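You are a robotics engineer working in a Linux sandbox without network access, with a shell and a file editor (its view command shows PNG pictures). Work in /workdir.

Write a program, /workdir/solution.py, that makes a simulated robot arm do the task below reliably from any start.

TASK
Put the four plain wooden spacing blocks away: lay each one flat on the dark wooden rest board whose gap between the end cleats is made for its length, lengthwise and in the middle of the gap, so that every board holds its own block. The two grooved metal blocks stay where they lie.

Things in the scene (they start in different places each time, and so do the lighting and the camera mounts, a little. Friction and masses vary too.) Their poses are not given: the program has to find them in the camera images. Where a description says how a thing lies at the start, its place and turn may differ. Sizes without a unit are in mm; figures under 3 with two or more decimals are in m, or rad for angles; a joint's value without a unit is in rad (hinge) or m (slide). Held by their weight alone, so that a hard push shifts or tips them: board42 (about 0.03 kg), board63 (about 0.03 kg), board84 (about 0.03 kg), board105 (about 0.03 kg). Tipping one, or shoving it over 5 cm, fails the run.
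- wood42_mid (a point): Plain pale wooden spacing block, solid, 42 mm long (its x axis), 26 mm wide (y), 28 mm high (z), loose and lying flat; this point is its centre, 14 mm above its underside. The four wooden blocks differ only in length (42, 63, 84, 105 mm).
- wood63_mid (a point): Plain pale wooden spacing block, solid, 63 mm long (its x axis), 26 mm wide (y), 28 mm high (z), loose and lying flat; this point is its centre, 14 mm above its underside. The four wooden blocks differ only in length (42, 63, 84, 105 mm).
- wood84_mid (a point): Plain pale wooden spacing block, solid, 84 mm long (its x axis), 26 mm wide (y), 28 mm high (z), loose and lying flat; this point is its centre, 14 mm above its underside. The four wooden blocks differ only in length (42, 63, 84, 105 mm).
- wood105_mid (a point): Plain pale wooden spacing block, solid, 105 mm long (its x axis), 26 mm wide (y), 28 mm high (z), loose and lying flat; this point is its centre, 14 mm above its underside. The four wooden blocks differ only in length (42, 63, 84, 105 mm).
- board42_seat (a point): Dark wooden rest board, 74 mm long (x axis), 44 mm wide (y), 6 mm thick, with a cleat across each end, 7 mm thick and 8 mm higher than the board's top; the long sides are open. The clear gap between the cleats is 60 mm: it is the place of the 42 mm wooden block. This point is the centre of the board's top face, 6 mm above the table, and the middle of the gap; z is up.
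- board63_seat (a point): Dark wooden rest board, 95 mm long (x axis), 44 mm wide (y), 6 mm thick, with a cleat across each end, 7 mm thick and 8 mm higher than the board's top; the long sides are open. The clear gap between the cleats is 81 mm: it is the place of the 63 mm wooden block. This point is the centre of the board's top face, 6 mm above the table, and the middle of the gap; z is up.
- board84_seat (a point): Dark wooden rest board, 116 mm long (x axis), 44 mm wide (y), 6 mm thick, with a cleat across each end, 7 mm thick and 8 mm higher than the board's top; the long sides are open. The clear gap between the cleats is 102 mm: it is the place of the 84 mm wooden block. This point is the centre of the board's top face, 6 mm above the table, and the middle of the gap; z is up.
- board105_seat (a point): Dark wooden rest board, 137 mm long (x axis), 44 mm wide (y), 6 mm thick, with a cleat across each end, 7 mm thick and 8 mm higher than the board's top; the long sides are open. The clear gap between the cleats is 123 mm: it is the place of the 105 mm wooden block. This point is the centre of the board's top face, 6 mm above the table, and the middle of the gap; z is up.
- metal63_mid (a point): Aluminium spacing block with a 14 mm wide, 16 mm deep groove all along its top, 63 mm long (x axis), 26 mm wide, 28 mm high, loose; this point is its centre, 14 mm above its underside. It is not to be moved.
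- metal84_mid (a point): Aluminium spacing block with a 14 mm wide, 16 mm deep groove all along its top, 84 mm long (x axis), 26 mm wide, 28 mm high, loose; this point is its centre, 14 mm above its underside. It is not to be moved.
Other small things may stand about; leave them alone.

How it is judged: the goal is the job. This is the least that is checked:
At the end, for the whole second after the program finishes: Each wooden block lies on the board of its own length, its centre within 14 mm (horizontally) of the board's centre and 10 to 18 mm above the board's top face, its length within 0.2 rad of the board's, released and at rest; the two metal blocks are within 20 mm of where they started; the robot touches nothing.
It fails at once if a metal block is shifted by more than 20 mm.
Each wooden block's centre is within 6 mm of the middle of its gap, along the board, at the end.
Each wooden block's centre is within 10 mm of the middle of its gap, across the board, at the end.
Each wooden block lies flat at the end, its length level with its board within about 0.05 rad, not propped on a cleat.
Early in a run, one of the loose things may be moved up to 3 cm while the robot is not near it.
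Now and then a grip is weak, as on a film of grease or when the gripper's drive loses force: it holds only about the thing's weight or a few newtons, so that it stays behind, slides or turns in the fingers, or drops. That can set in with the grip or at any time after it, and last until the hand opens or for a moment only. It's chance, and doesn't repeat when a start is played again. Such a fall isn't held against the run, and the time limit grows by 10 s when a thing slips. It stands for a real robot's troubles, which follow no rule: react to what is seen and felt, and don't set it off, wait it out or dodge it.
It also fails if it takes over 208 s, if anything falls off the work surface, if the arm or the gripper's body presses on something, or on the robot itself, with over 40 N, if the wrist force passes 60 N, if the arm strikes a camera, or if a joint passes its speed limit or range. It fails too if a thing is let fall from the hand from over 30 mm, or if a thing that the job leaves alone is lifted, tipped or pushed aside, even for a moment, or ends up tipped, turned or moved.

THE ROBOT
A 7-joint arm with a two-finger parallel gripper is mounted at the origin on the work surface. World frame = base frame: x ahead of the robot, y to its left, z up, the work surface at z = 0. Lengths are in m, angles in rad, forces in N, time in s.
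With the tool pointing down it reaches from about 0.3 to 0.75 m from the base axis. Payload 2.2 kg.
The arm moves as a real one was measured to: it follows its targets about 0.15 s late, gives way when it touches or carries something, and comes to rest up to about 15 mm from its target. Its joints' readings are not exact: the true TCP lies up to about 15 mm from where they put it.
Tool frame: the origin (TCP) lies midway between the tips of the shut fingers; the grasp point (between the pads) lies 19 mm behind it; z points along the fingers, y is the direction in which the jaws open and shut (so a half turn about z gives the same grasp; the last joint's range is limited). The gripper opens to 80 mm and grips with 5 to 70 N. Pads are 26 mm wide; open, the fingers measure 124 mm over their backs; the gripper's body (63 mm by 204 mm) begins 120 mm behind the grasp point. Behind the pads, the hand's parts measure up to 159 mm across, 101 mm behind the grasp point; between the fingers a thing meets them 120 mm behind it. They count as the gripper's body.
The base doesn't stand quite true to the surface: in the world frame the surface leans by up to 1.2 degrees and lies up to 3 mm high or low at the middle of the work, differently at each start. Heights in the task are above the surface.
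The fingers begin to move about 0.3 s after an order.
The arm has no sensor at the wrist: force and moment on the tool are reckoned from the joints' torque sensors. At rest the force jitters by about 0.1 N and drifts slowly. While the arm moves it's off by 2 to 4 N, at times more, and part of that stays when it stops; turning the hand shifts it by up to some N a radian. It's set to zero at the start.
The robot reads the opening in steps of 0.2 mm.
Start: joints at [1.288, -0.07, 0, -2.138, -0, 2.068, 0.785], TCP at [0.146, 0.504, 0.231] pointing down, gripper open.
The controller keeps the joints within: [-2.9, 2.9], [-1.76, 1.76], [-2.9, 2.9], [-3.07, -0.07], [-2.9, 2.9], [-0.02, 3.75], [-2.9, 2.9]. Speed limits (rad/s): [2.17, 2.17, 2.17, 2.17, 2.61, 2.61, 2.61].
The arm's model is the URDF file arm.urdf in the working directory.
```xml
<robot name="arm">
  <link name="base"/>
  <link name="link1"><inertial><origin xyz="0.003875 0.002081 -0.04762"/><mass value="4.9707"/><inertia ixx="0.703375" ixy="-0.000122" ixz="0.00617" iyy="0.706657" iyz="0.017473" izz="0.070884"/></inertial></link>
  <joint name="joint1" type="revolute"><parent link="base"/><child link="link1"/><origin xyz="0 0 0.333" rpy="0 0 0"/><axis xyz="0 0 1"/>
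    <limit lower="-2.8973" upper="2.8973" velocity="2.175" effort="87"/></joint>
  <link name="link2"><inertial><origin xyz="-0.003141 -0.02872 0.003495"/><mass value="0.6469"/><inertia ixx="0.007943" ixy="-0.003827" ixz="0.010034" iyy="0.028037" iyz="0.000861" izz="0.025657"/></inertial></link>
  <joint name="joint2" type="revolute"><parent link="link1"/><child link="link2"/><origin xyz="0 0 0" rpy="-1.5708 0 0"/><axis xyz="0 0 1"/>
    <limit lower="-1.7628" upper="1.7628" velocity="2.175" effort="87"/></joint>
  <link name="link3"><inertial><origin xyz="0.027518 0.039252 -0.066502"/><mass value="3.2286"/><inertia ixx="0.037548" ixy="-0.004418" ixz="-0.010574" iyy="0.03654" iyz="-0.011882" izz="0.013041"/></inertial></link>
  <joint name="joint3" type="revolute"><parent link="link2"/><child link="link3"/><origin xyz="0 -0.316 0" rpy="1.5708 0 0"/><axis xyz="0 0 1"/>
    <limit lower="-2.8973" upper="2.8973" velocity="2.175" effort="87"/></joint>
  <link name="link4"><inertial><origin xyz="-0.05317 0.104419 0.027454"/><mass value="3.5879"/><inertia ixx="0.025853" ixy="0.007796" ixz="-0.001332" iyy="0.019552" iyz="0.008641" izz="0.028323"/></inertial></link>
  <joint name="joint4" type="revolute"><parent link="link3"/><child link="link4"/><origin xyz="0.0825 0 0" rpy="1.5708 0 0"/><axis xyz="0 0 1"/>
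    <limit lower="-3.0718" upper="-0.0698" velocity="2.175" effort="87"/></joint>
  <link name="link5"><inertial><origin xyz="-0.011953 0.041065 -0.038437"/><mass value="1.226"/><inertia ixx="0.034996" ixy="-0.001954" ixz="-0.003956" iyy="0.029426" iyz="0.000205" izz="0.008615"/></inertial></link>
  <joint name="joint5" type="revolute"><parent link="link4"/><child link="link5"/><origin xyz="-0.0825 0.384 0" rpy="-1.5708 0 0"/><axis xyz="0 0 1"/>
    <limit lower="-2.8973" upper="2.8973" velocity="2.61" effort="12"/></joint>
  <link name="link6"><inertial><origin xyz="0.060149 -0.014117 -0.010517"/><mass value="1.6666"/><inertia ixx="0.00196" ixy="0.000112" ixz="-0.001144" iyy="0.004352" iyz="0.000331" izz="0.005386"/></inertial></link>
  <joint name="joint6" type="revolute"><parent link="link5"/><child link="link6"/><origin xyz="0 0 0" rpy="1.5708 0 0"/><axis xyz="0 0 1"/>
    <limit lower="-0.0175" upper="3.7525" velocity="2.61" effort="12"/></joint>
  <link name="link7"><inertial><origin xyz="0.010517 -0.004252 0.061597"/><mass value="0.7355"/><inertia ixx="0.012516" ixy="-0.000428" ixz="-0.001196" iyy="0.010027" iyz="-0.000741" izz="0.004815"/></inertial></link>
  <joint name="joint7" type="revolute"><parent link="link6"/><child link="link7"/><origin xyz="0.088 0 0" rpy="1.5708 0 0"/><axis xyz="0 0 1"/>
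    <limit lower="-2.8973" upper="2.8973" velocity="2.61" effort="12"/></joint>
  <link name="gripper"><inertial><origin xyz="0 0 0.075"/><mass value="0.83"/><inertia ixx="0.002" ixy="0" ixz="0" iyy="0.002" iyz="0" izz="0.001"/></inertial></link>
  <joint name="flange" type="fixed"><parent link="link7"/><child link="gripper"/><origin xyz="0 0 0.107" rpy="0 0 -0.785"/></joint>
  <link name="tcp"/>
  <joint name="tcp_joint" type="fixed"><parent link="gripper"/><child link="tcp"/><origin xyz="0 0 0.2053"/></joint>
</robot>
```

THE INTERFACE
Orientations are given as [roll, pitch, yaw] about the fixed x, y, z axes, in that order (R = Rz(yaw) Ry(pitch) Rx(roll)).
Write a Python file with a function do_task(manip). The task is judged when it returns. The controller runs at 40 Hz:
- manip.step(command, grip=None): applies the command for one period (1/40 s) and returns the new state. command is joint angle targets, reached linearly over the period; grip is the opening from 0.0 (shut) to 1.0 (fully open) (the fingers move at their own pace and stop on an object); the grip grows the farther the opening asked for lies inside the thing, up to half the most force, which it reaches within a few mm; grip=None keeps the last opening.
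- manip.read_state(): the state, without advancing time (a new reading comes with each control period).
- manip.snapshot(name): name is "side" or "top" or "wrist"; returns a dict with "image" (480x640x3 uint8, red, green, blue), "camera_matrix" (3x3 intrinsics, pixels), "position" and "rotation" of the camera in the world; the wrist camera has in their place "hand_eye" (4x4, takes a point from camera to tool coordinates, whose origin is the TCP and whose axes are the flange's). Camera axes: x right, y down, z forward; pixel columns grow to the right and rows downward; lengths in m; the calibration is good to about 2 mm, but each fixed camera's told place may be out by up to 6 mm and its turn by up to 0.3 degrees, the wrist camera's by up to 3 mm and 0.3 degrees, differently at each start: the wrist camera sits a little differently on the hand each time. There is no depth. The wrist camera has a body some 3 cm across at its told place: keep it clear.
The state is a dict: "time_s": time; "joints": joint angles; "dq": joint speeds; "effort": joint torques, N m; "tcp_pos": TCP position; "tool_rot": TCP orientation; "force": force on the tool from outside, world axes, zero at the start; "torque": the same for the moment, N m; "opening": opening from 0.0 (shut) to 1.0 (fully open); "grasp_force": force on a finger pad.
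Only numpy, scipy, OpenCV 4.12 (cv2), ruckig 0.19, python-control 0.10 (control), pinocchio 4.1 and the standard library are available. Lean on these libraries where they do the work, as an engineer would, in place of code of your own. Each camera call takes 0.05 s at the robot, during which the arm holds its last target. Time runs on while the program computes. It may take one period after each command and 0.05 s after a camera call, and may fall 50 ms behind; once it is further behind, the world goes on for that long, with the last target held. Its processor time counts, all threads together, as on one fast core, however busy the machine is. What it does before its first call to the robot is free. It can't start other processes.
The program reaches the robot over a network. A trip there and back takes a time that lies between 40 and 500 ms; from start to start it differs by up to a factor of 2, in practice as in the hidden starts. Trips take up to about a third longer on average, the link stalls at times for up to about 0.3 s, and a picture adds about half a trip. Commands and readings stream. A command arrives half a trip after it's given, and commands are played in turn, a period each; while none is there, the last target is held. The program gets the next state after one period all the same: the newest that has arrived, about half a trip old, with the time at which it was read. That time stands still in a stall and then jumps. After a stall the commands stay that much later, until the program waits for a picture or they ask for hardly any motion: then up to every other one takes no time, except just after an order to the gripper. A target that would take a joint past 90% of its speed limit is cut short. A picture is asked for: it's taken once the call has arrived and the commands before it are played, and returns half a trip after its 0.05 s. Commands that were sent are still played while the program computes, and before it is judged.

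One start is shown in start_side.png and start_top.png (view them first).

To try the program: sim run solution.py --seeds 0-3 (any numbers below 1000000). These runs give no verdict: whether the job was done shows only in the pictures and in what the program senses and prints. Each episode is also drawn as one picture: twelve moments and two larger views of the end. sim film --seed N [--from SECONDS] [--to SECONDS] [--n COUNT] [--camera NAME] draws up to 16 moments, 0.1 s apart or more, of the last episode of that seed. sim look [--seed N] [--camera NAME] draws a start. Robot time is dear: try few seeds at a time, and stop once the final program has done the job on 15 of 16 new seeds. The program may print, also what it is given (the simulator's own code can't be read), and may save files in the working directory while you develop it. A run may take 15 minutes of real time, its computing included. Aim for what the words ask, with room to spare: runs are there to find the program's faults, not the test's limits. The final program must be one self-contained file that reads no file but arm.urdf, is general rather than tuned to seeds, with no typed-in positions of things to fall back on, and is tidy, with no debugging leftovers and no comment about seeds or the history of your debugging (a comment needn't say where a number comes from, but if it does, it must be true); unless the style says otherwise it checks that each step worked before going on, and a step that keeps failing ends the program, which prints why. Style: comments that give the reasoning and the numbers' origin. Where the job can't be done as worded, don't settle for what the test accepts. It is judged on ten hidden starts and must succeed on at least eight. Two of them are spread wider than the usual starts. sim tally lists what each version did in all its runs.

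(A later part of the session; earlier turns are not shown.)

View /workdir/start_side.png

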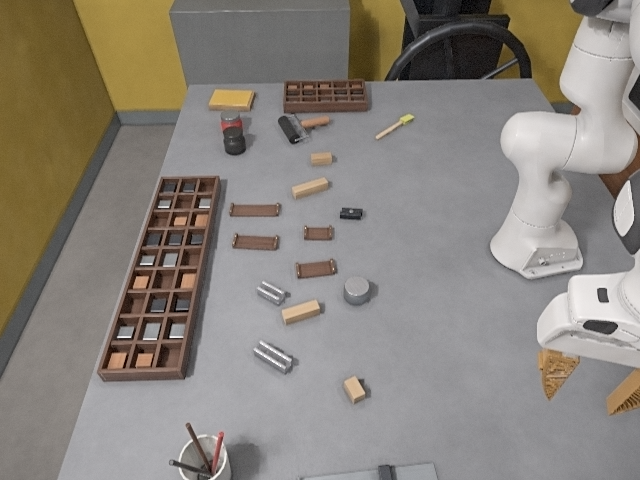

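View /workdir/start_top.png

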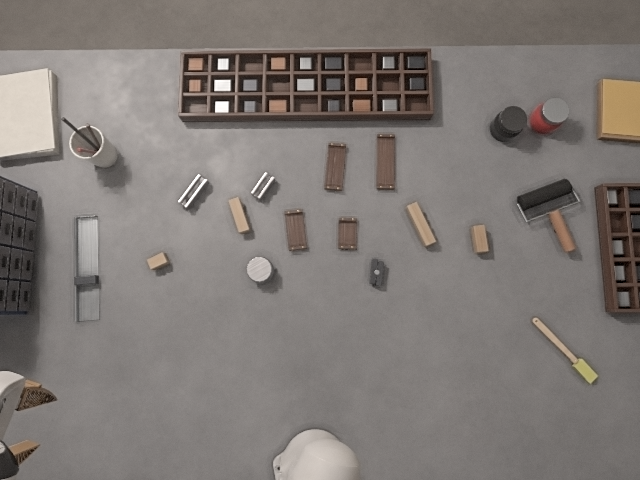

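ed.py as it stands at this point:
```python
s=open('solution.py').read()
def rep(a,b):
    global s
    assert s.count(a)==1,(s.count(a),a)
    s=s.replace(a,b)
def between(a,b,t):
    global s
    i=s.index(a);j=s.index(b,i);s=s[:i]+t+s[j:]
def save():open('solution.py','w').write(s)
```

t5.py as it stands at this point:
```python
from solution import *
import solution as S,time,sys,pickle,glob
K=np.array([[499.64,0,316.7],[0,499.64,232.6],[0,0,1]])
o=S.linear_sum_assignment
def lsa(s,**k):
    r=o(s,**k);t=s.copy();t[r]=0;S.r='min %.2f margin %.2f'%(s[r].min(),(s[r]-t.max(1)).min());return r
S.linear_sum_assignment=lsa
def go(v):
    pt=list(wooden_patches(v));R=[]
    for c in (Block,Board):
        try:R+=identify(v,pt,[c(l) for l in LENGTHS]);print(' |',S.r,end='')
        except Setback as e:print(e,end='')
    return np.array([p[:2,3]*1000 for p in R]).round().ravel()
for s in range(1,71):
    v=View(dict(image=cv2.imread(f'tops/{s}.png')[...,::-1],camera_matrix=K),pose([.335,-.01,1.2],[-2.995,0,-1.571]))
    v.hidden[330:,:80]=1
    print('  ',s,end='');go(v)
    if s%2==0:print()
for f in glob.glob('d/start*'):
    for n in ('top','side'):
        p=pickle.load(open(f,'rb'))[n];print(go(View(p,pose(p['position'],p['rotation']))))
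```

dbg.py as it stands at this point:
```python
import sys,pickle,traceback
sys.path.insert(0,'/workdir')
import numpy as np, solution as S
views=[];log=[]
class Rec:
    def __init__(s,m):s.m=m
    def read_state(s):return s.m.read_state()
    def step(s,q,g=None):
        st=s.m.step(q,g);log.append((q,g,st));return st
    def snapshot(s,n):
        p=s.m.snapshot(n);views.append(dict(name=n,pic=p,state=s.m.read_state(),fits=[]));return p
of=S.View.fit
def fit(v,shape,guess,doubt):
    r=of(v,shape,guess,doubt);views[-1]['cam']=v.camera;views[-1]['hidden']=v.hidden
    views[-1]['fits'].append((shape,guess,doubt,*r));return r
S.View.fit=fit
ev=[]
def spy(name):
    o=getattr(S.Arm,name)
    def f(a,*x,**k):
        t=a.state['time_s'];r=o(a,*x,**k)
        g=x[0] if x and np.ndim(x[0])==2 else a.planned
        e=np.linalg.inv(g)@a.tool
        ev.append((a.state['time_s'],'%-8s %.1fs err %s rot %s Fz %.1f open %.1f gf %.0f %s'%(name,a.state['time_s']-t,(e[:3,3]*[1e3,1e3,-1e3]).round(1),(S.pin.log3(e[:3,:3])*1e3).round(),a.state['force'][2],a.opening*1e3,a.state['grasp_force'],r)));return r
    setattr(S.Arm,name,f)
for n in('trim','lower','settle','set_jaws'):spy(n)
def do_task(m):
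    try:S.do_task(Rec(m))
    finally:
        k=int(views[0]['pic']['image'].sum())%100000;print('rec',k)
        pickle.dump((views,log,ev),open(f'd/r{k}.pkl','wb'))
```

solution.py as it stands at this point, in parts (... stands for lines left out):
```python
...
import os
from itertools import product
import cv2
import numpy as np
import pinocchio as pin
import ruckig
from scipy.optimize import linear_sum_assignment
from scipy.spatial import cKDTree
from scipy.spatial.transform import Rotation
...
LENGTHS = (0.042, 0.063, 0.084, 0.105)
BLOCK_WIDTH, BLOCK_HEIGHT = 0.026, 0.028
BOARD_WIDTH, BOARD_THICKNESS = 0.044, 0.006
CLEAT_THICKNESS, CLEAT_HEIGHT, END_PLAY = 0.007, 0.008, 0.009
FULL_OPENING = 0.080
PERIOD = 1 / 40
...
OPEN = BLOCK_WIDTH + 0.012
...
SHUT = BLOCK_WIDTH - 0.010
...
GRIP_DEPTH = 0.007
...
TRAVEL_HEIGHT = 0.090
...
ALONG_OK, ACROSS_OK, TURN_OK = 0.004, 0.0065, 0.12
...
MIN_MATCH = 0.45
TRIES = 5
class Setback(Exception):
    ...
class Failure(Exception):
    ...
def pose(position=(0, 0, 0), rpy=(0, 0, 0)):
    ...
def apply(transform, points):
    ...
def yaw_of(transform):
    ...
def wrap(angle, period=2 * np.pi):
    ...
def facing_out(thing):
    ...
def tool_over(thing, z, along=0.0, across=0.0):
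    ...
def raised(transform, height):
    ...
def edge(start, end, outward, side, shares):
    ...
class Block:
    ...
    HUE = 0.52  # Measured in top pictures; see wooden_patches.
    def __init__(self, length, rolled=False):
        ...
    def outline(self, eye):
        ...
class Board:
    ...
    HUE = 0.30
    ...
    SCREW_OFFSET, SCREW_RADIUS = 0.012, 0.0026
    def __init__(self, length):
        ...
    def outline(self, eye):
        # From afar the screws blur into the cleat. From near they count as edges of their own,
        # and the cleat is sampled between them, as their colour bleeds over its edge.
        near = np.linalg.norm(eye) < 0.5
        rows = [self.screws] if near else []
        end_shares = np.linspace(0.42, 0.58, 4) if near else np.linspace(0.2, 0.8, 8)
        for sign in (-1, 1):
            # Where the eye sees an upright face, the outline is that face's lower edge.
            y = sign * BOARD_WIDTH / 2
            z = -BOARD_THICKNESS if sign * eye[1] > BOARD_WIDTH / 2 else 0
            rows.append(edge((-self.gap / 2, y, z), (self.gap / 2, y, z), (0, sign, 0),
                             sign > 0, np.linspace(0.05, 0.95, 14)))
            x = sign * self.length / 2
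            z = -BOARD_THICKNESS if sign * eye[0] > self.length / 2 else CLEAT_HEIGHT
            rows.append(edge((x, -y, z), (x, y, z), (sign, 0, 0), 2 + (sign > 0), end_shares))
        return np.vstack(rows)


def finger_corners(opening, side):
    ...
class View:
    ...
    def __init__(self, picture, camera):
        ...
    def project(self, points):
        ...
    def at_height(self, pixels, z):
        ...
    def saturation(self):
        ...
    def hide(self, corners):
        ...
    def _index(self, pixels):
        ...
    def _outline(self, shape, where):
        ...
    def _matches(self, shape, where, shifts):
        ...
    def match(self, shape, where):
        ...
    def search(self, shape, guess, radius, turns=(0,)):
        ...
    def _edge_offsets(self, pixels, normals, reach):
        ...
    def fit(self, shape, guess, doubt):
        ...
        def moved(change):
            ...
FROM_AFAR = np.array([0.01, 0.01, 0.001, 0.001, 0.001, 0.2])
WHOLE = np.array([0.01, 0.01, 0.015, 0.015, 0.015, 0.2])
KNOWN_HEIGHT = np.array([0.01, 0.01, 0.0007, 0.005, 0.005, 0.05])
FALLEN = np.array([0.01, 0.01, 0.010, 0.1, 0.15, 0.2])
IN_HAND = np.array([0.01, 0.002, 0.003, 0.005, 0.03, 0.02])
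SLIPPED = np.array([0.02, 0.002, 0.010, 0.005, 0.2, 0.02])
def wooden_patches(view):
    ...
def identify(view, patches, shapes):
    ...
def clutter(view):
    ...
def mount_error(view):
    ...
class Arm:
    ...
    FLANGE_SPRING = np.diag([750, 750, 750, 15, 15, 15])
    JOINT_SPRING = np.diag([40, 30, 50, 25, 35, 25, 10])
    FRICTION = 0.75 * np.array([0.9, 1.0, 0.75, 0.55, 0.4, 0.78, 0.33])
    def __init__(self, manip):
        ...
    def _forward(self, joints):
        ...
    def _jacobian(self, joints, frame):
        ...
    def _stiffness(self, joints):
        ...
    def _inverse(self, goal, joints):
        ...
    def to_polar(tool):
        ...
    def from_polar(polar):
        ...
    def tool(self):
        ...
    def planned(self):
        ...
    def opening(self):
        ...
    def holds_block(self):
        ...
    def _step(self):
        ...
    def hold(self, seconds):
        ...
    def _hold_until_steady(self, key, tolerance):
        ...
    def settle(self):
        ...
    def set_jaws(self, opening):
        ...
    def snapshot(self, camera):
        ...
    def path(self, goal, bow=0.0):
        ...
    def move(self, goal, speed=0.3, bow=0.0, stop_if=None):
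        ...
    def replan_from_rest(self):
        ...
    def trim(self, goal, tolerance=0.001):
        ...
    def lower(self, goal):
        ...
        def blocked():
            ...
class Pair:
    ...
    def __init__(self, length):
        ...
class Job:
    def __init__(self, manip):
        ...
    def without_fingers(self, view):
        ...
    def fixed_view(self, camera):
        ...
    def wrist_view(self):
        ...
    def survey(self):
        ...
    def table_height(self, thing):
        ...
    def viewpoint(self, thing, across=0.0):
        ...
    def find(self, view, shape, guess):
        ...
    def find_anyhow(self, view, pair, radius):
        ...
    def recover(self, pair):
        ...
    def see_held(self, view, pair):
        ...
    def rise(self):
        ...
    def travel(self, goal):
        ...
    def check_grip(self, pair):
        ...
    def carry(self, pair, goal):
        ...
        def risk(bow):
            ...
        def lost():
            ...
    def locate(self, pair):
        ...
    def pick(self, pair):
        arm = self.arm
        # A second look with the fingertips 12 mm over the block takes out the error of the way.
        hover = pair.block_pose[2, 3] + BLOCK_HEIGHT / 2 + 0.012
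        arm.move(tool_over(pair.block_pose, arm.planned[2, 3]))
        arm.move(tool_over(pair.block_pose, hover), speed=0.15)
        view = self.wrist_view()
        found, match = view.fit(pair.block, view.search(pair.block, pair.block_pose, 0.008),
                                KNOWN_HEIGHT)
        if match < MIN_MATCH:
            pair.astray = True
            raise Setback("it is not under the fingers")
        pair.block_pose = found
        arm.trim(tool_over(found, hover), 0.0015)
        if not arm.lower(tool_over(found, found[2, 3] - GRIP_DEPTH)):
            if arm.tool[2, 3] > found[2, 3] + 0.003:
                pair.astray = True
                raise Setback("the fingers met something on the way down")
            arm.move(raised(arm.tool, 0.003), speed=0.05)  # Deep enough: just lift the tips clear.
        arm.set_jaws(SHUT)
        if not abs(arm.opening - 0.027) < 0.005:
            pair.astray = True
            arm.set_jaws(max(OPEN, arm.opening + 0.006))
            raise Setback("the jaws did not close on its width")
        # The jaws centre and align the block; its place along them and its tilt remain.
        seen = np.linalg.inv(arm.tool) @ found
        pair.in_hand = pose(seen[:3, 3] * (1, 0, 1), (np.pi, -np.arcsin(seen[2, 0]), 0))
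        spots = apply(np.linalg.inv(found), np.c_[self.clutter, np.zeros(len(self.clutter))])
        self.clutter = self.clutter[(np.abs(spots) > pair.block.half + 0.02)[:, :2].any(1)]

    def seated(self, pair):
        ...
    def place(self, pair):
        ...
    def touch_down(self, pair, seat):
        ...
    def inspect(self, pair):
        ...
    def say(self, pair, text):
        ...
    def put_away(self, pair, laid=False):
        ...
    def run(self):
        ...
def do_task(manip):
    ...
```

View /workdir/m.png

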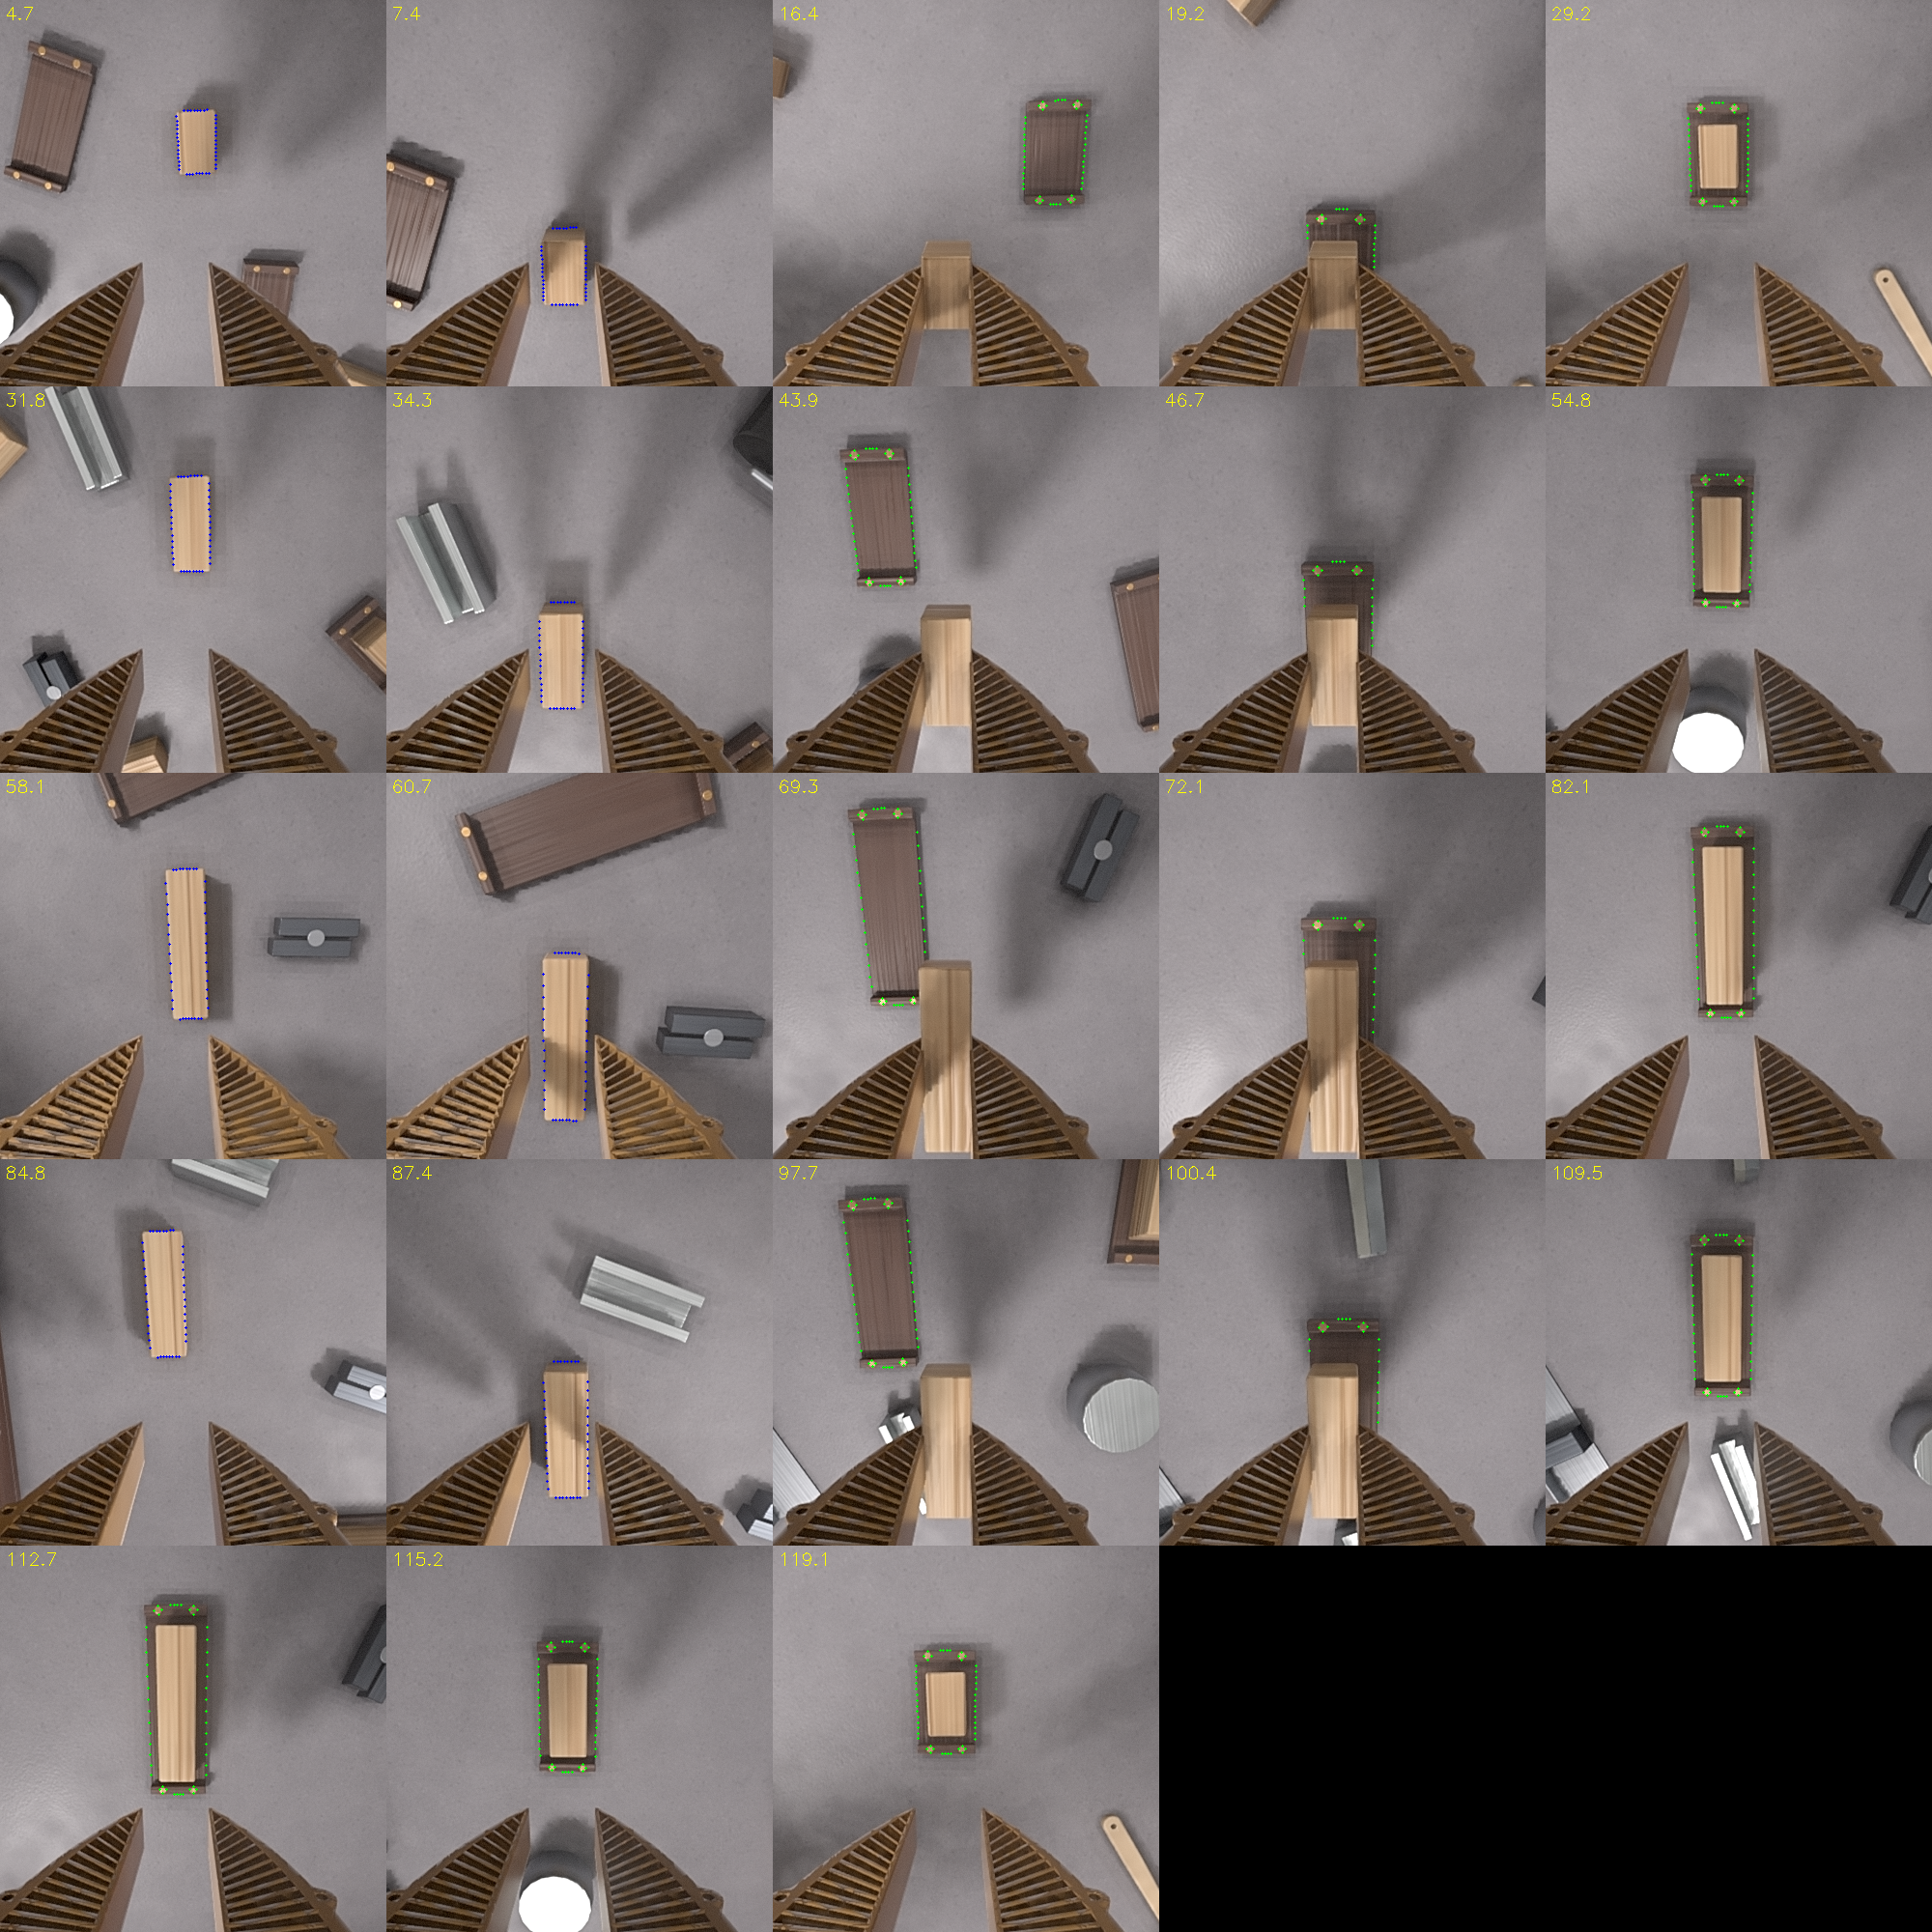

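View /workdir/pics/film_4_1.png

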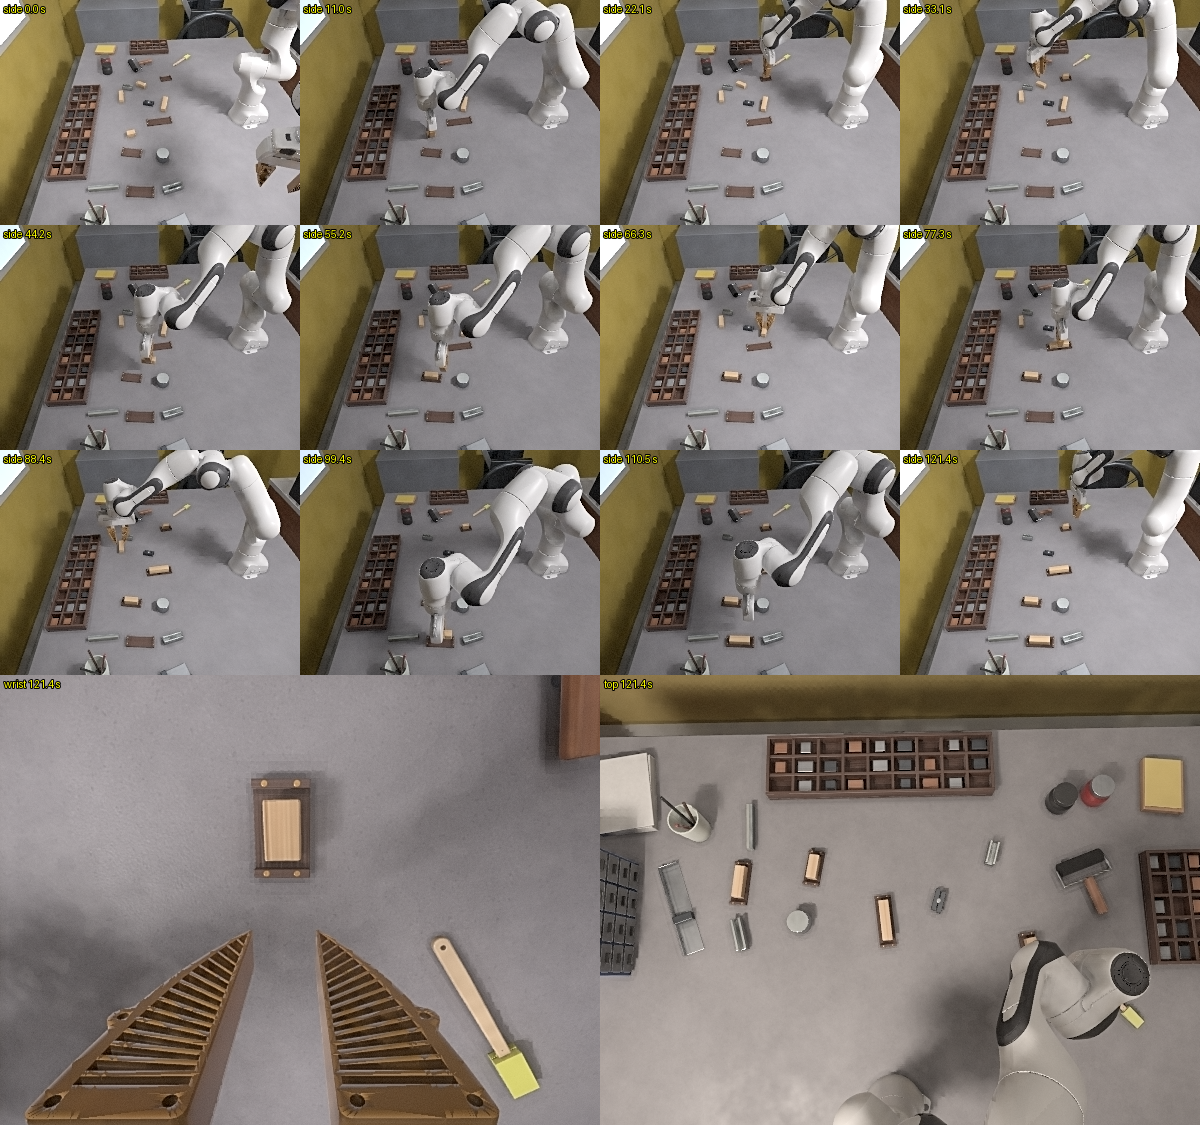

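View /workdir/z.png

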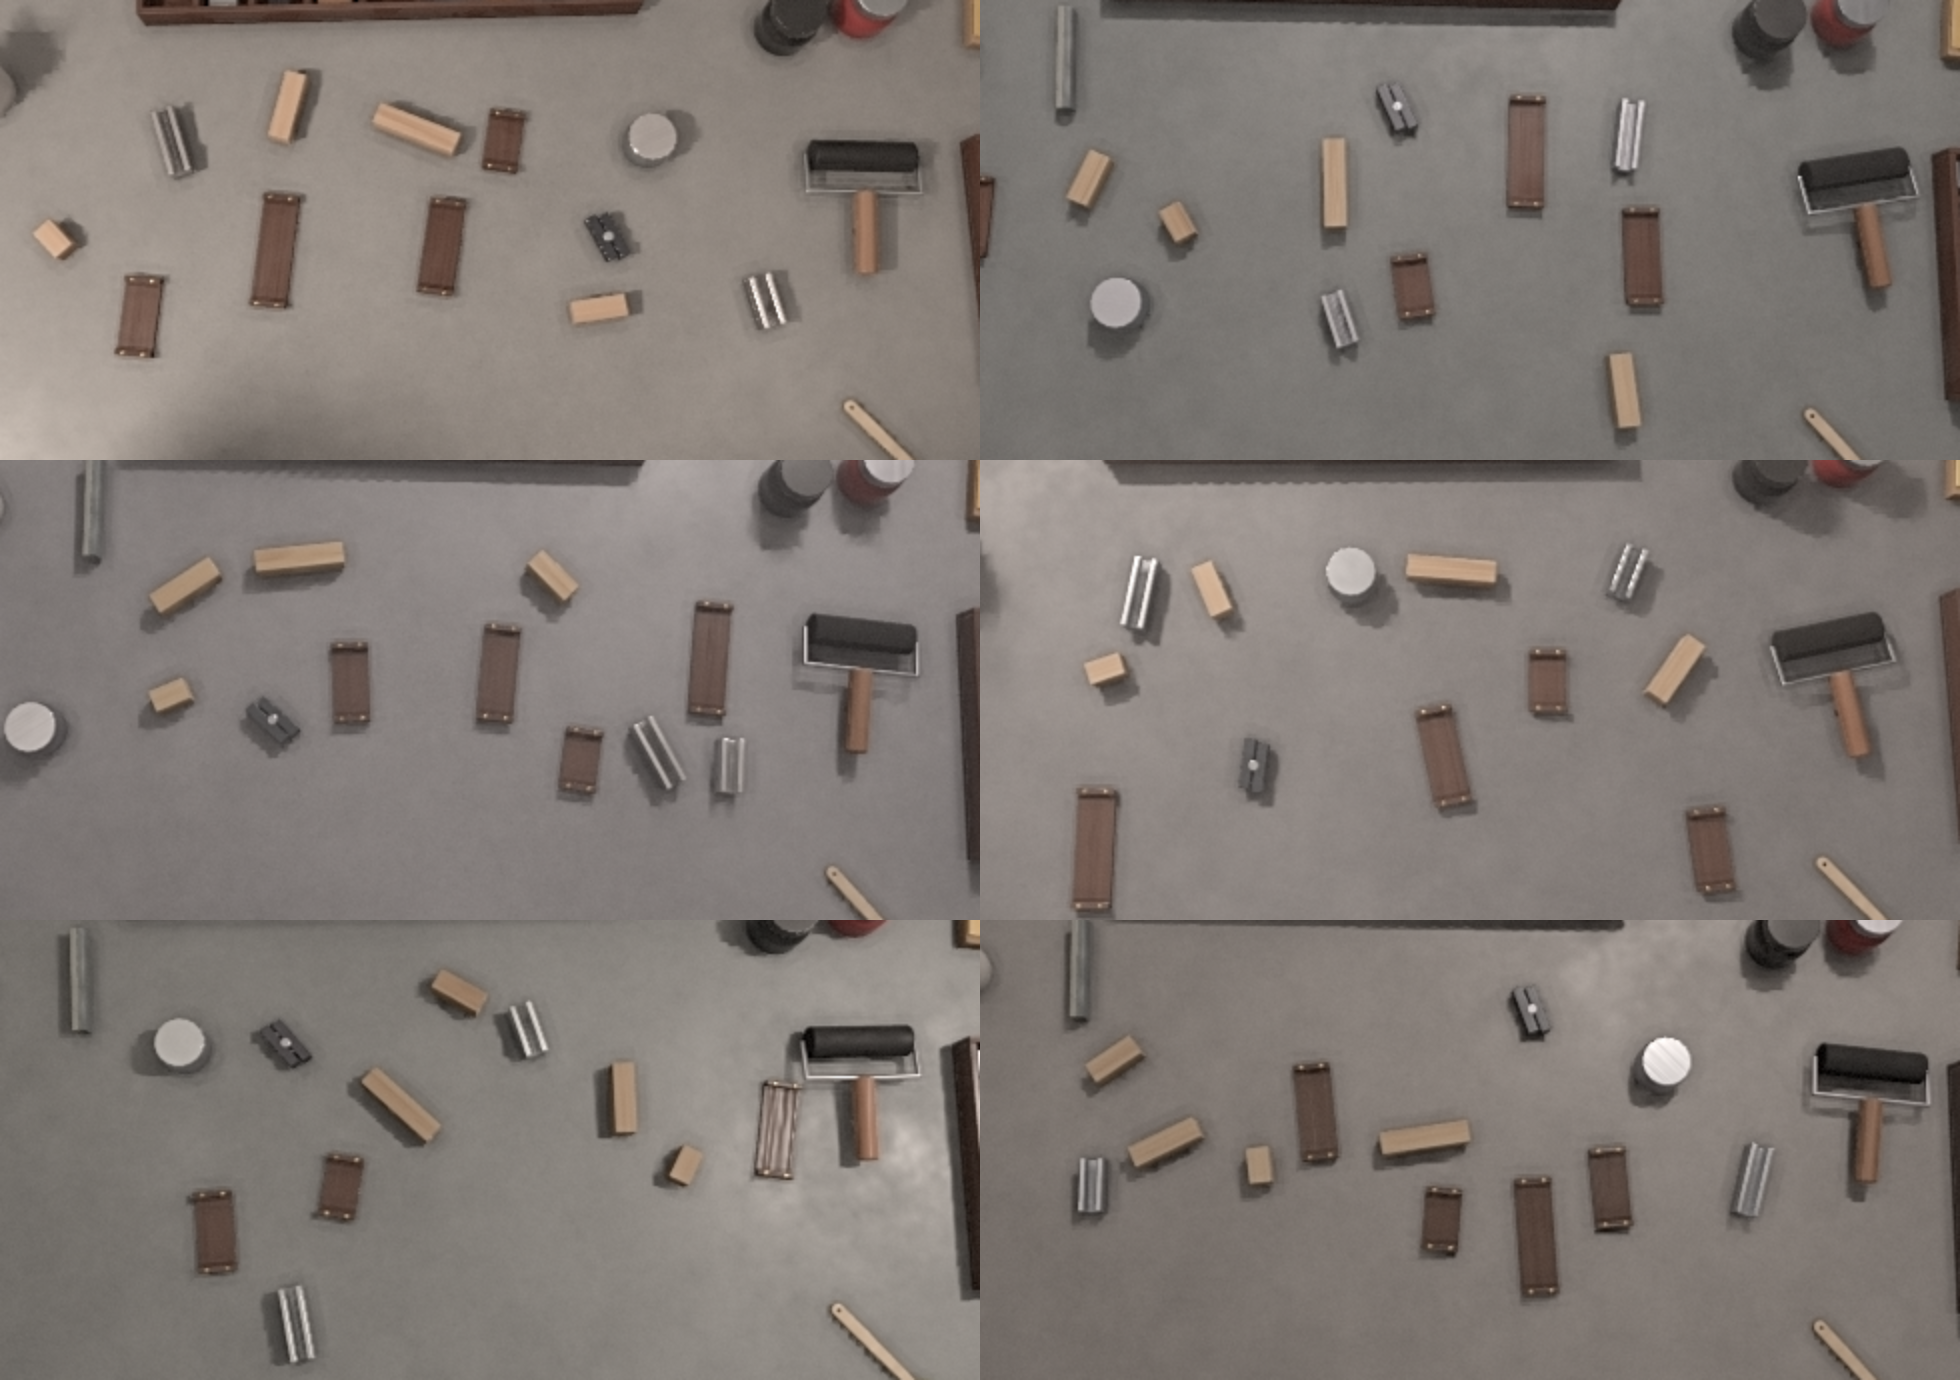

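```bash
cd /workdir; cat > t7.py <<'E'
import sys,pickle,matplotlib.pyplot as plt
from solution import *
f,ax=plt.subplots(2,4,figsize=(20,10));ax=ax.ravel()
for n,mk in zip(sys.argv[1:],'ox+*sd'):
    views,log,ev=pickle.load(open(f'd/r{n}.pkl','rb'))
    class M:read_state=lambda s:log[0][2]
    a=Arm(M());qc=np.array([l[0] for l in log]);q=np.array([l[2]['joints'] for l in log]);pv=0
    for i in range(30,len(q)-1):
        if np.abs(qc[i]-qc[i-22]).max()<1e-9 and np.abs(qc[i+1]-qc[i]).max()>1e-9:
            tau=a._stiffness(q[i])@(qc[i]-q[i]);s=log[i][2]
            if s['tcp_pos'][2]>.017:
              for j in range(7):
                k=np.nonzero(np.abs(q[pv:i,j]-q[i,j])>5e-4)[0]
                ax[j].plot(np.hypot(*s['tcp_pos'][:2]),tau[j],('k' if not len(k) else 'rb'[int(q[pv+k[-1],j]>q[i,j])])+mk,ms=3 if not len(k) else 7)
            pv=i
for x in ax:x.grid()
plt.tight_layout();plt.savefig('z.png',dpi=80)
E
python3 - <<'E'
from ed import *
rep('''            z = -BOARD_THICKNESS if sign * eye[0] > self.length / 2 else CLEAT_HEIGHT
''','''            z = -BOARD_THICKNESS if near and sign * eye[0] > self.length / 2 else CLEAT_HEIGHT
''')
rep("From afar the screws blur into the cleat. From near they count as edges of their own,\n        # and the cleat is sampled between them, as their colour bleeds over its edge.","From afar the screws' colour makes the cleat's top the edge that shows. From near they\n        # count as edges of their own, and the cleat is sampled between them.")
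rep("if not abs(arm.opening - 0.027) < 0.005:","if not arm.holds_block() or arm.opening > BLOCK_HEIGHT + 0.002:")
save()
E
python3 t5.py | grep -oE "[0-9]+ \| min [0-9.]+ margin [-0-9.]+ \| min [0-9.]+ margin [-0-9.]+" | awk '$6<0.2||$11<0.25||$9<0.6'; sim run dbg.py --seeds 7,53,36
```

```text
1 | min 0.79 margin 0.43 | min 0.49 margin 0.13
2 | min 0.78 margin 0.38 | min 0.56 margin 0.22
3 | min 0.86 margin 0.51 | min 0.59 margin 0.22
4 | min 0.85 margin 0.50 | min 0.72 margin 0.15
6 | min 0.79 margin 0.44 | min 0.58 margin 0.04
7 | min 0.83 margin 0.48 | min 0.59 margin 0.16
9 | min 0.67 margin 0.13 | min 0.63 margin 0.29
10 | min 0.83 margin 0.49 | min 0.55 margin 0.15
11 | min 0.77 margin 0.44 | min 0.46 margin 0.09
14 | min 0.63 margin 0.25 | min 0.48 margin 0.16
15 | min 0.80 margin 0.19 | min 0.54 margin 0.17
17 | min 0.80 margin 0.47 | min 0.57 margin 0.21
18 | min 0.80 margin 0.37 | min 0.56 margin 0.12
20 | min 0.83 margin 0.49 | min 0.49 margin 0.17
21 | min 0.75 margin 0.42 | min 0.48 margin 0.07
22 | min 0.85 margin 0.40 | min 0.45 margin 0.09
23 | min 0.80 margin 0.40 | min 0.57 margin 0.24
24 | min 0.83 margin 0.45 | min 0.59 margin 0.26
26 | min 0.83 margin 0.50 | min 0.55 margin 0.19
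27 | min 0.75 margin 0.21 | min 0.60 margin -0.00
28 | min 0.82 margin 0.47 | min 0.68 margin 0.17
29 | min 0.78 margin 0.44 | min 0.53 margin 0.19
30 | min 0.79 margin 0.45 | min 0.56 margin 0.21
32 | min 0.59 margin 0.24 | min 0.49 margin 0.13
34 | min 0.77 margin 0.33 | min 0.50 margin 0.11
35 | min 0.80 margin 0.46 | min 0.52 margin 0.15
36 | min 0.81 margin 0.47 | min 0.51 margin 0.04
38 | min 0.71 margin 0.37 | min 0.53 margin 0.14
39 | min 0.73 margin 0.33 | min 0.60 margin 0.23
41 | min 0.73 margin 0.41 | min 0.45 margin 0.10
42 | min 0.78 margin 0.45 | min 0.55 margin -0.11
43 | min 0.78 margin 0.45 | min 0.40 margin 0.06
46 | min 0.84 margin 0.50 | min 0.61 margin 0.24
47 | min 0.79 margin 0.45 | min 0.45 margin -0.00
49 | min 0.83 margin 0.48 | min 0.66 margin 0.16
50 | min 0.82 margin 0.48 | min 0.52 margin 0.13
51 | min 0.80 margin 0.16 | min 0.61 margin 0.25
53 | min 0.81 margin 0.47 | min 0.55 margin 0.20
54 | min 0.79 margin 0.46 | min 0.52 margin 0.10
55 | min 0.78 margin 0.44 | min 0.55 margin 0.24
58 | min 0.76 margin 0.46 | min 0.46 margin 0.13
59 | min 0.75 margin 0.40 | min 0.56 margin 0.19
63 | min 0.77 margin 0.45 | min 0.44 margin 0.04
64 | min 0.82 margin 0.47 | min 0.57 margin 0.23
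65 | min 0.81 margin 0.50 | min 0.56 margin 0.22
66 | min 0.79 margin 0.45 | min 0.41 margin 0.03
69 | min 0.75 margin 0.35 | min 0.59 margin 0.27
seed 7: ran (131.51 s, 2.07 s of it while the program computed)
  peaks (forces smoothed over 0.04 s; joint_speed as a share of its limit): {'wrist_N': 11.06, 'joint_speed': 0.46}
  printed:
     28.1 s  84 mm block: +0.2 mm along, -0.4 mm across, -0.006 rad, centre 15 mm over the seat
     53.5 s  63 mm block: +0.6 mm along, -0.8 mm across, +0.014 rad, centre 17 mm over the seat
     64.4 s  42 mm block: it slipped out of the fingers
     93.5 s  42 mm block: +0.3 mm along, +0.2 mm across, -0.005 rad, centre 16 mm over the seat
    119.2 s  105 mm block: -2.5 mm along, +6.3 mm across, +0.025 rad, centre 15 mm over the seat
    123.3 s  42 mm block: +0.5 mm along, +0.1 mm across, -0.006 rad, centre 17 mm over the seat
    126.9 s  63 mm block: +0.5 mm along, -0.7 mm across, +0.015 rad, centre 17 mm over the seat
    129.3 s  84 mm block: +0.7 mm along, -0.3 mm across, -0.006 rad, centre 16 mm over the seat
    Done: each block was seen lying in the middle of its own board.
    rec 99120
seed 53: ran (115.4 s, 1.1 s of it while the program computed)
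  peaks (forces smoothed over 0.04 s; joint_speed as a share of its limit): {'wrist_N': 5.23, 'joint_speed': 0.41}
  printed:
     26.4 s  105 mm block: +1.1 mm along, -0.4 mm across, -0.015 rad, centre 14 mm over the seat
     53.9 s  63 mm block: +1.7 mm along, -0.1 mm across, -0.002 rad, centre 15 mm over the seat
     78.7 s  84 mm block: -0.5 mm along, -0.5 mm across, +0.009 rad, centre 14 mm over the seat
    102.9 s  42 mm block: +2.3 mm along, -1.1 mm across, -0.005 rad, centre 15 mm over the seat
    106.5 s  84 mm block: -0.4 mm along, -0.6 mm across, +0.009 rad, centre 14 mm over the seat
    110.8 s  63 mm block: +1.5 mm along, -0.1 mm across, -0.006 rad, centre 16 mm over the seat
    113.2 s  105 mm block: +1.2 mm along, -0.3 mm across, -0.015 rad, centre 14 mm over the seat
    Done: each block was seen lying in the middle of its own board.
    rec 77857
seed 36: ran (134.75 s, 1.55 s of it while the program computed)
  peaks (forces smoothed over 0.04 s; joint_speed as a share of its limit): {'wrist_N': 6.05, 'joint_speed': 0.46}
  printed:
     13.5 s  63 mm block: it slipped out of the fingers
     42.7 s  63 mm block: +1.2 mm along, +0.2 mm across, -0.001 rad, centre 16 mm over the seat
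     69.1 s  42 mm block: +0.8 mm along, -0.6 mm across, +0.004 rad, centre 14 mm over the seat
     96.7 s  105 mm block: +3.2 mm along, -0.4 mm across, +0.003 rad, centre 15 mm over the seat
    123.8 s  84 mm block: -0.1 mm along, -0.6 mm across, -0.002 rad, centre 15 mm over the seat
    126.1 s  105 mm block: +3.3 mm along, -0.5 mm across, +0.003 rad, centre 15 mm over the seat
    128.4 s  42 mm block: +0.8 mm along, -0.7 mm across, +0.005 rad, centre 13 mm over the seat
    132.3 s  63 mm block: +1.3 mm along, +0.3 mm across, +0.003 rad, centre 16 mm over the seat
    Done: each block was seen lying in the middle of its own board.
    rec 60977
seed 7 drawn, picture: /workdir/pics/film_7_7.png
seed 36 drawn, picture: /workdir/pics/film_7_36.png
seed 53 drawn, picture: /workdir/pics/film_7_53.png
3 run
```

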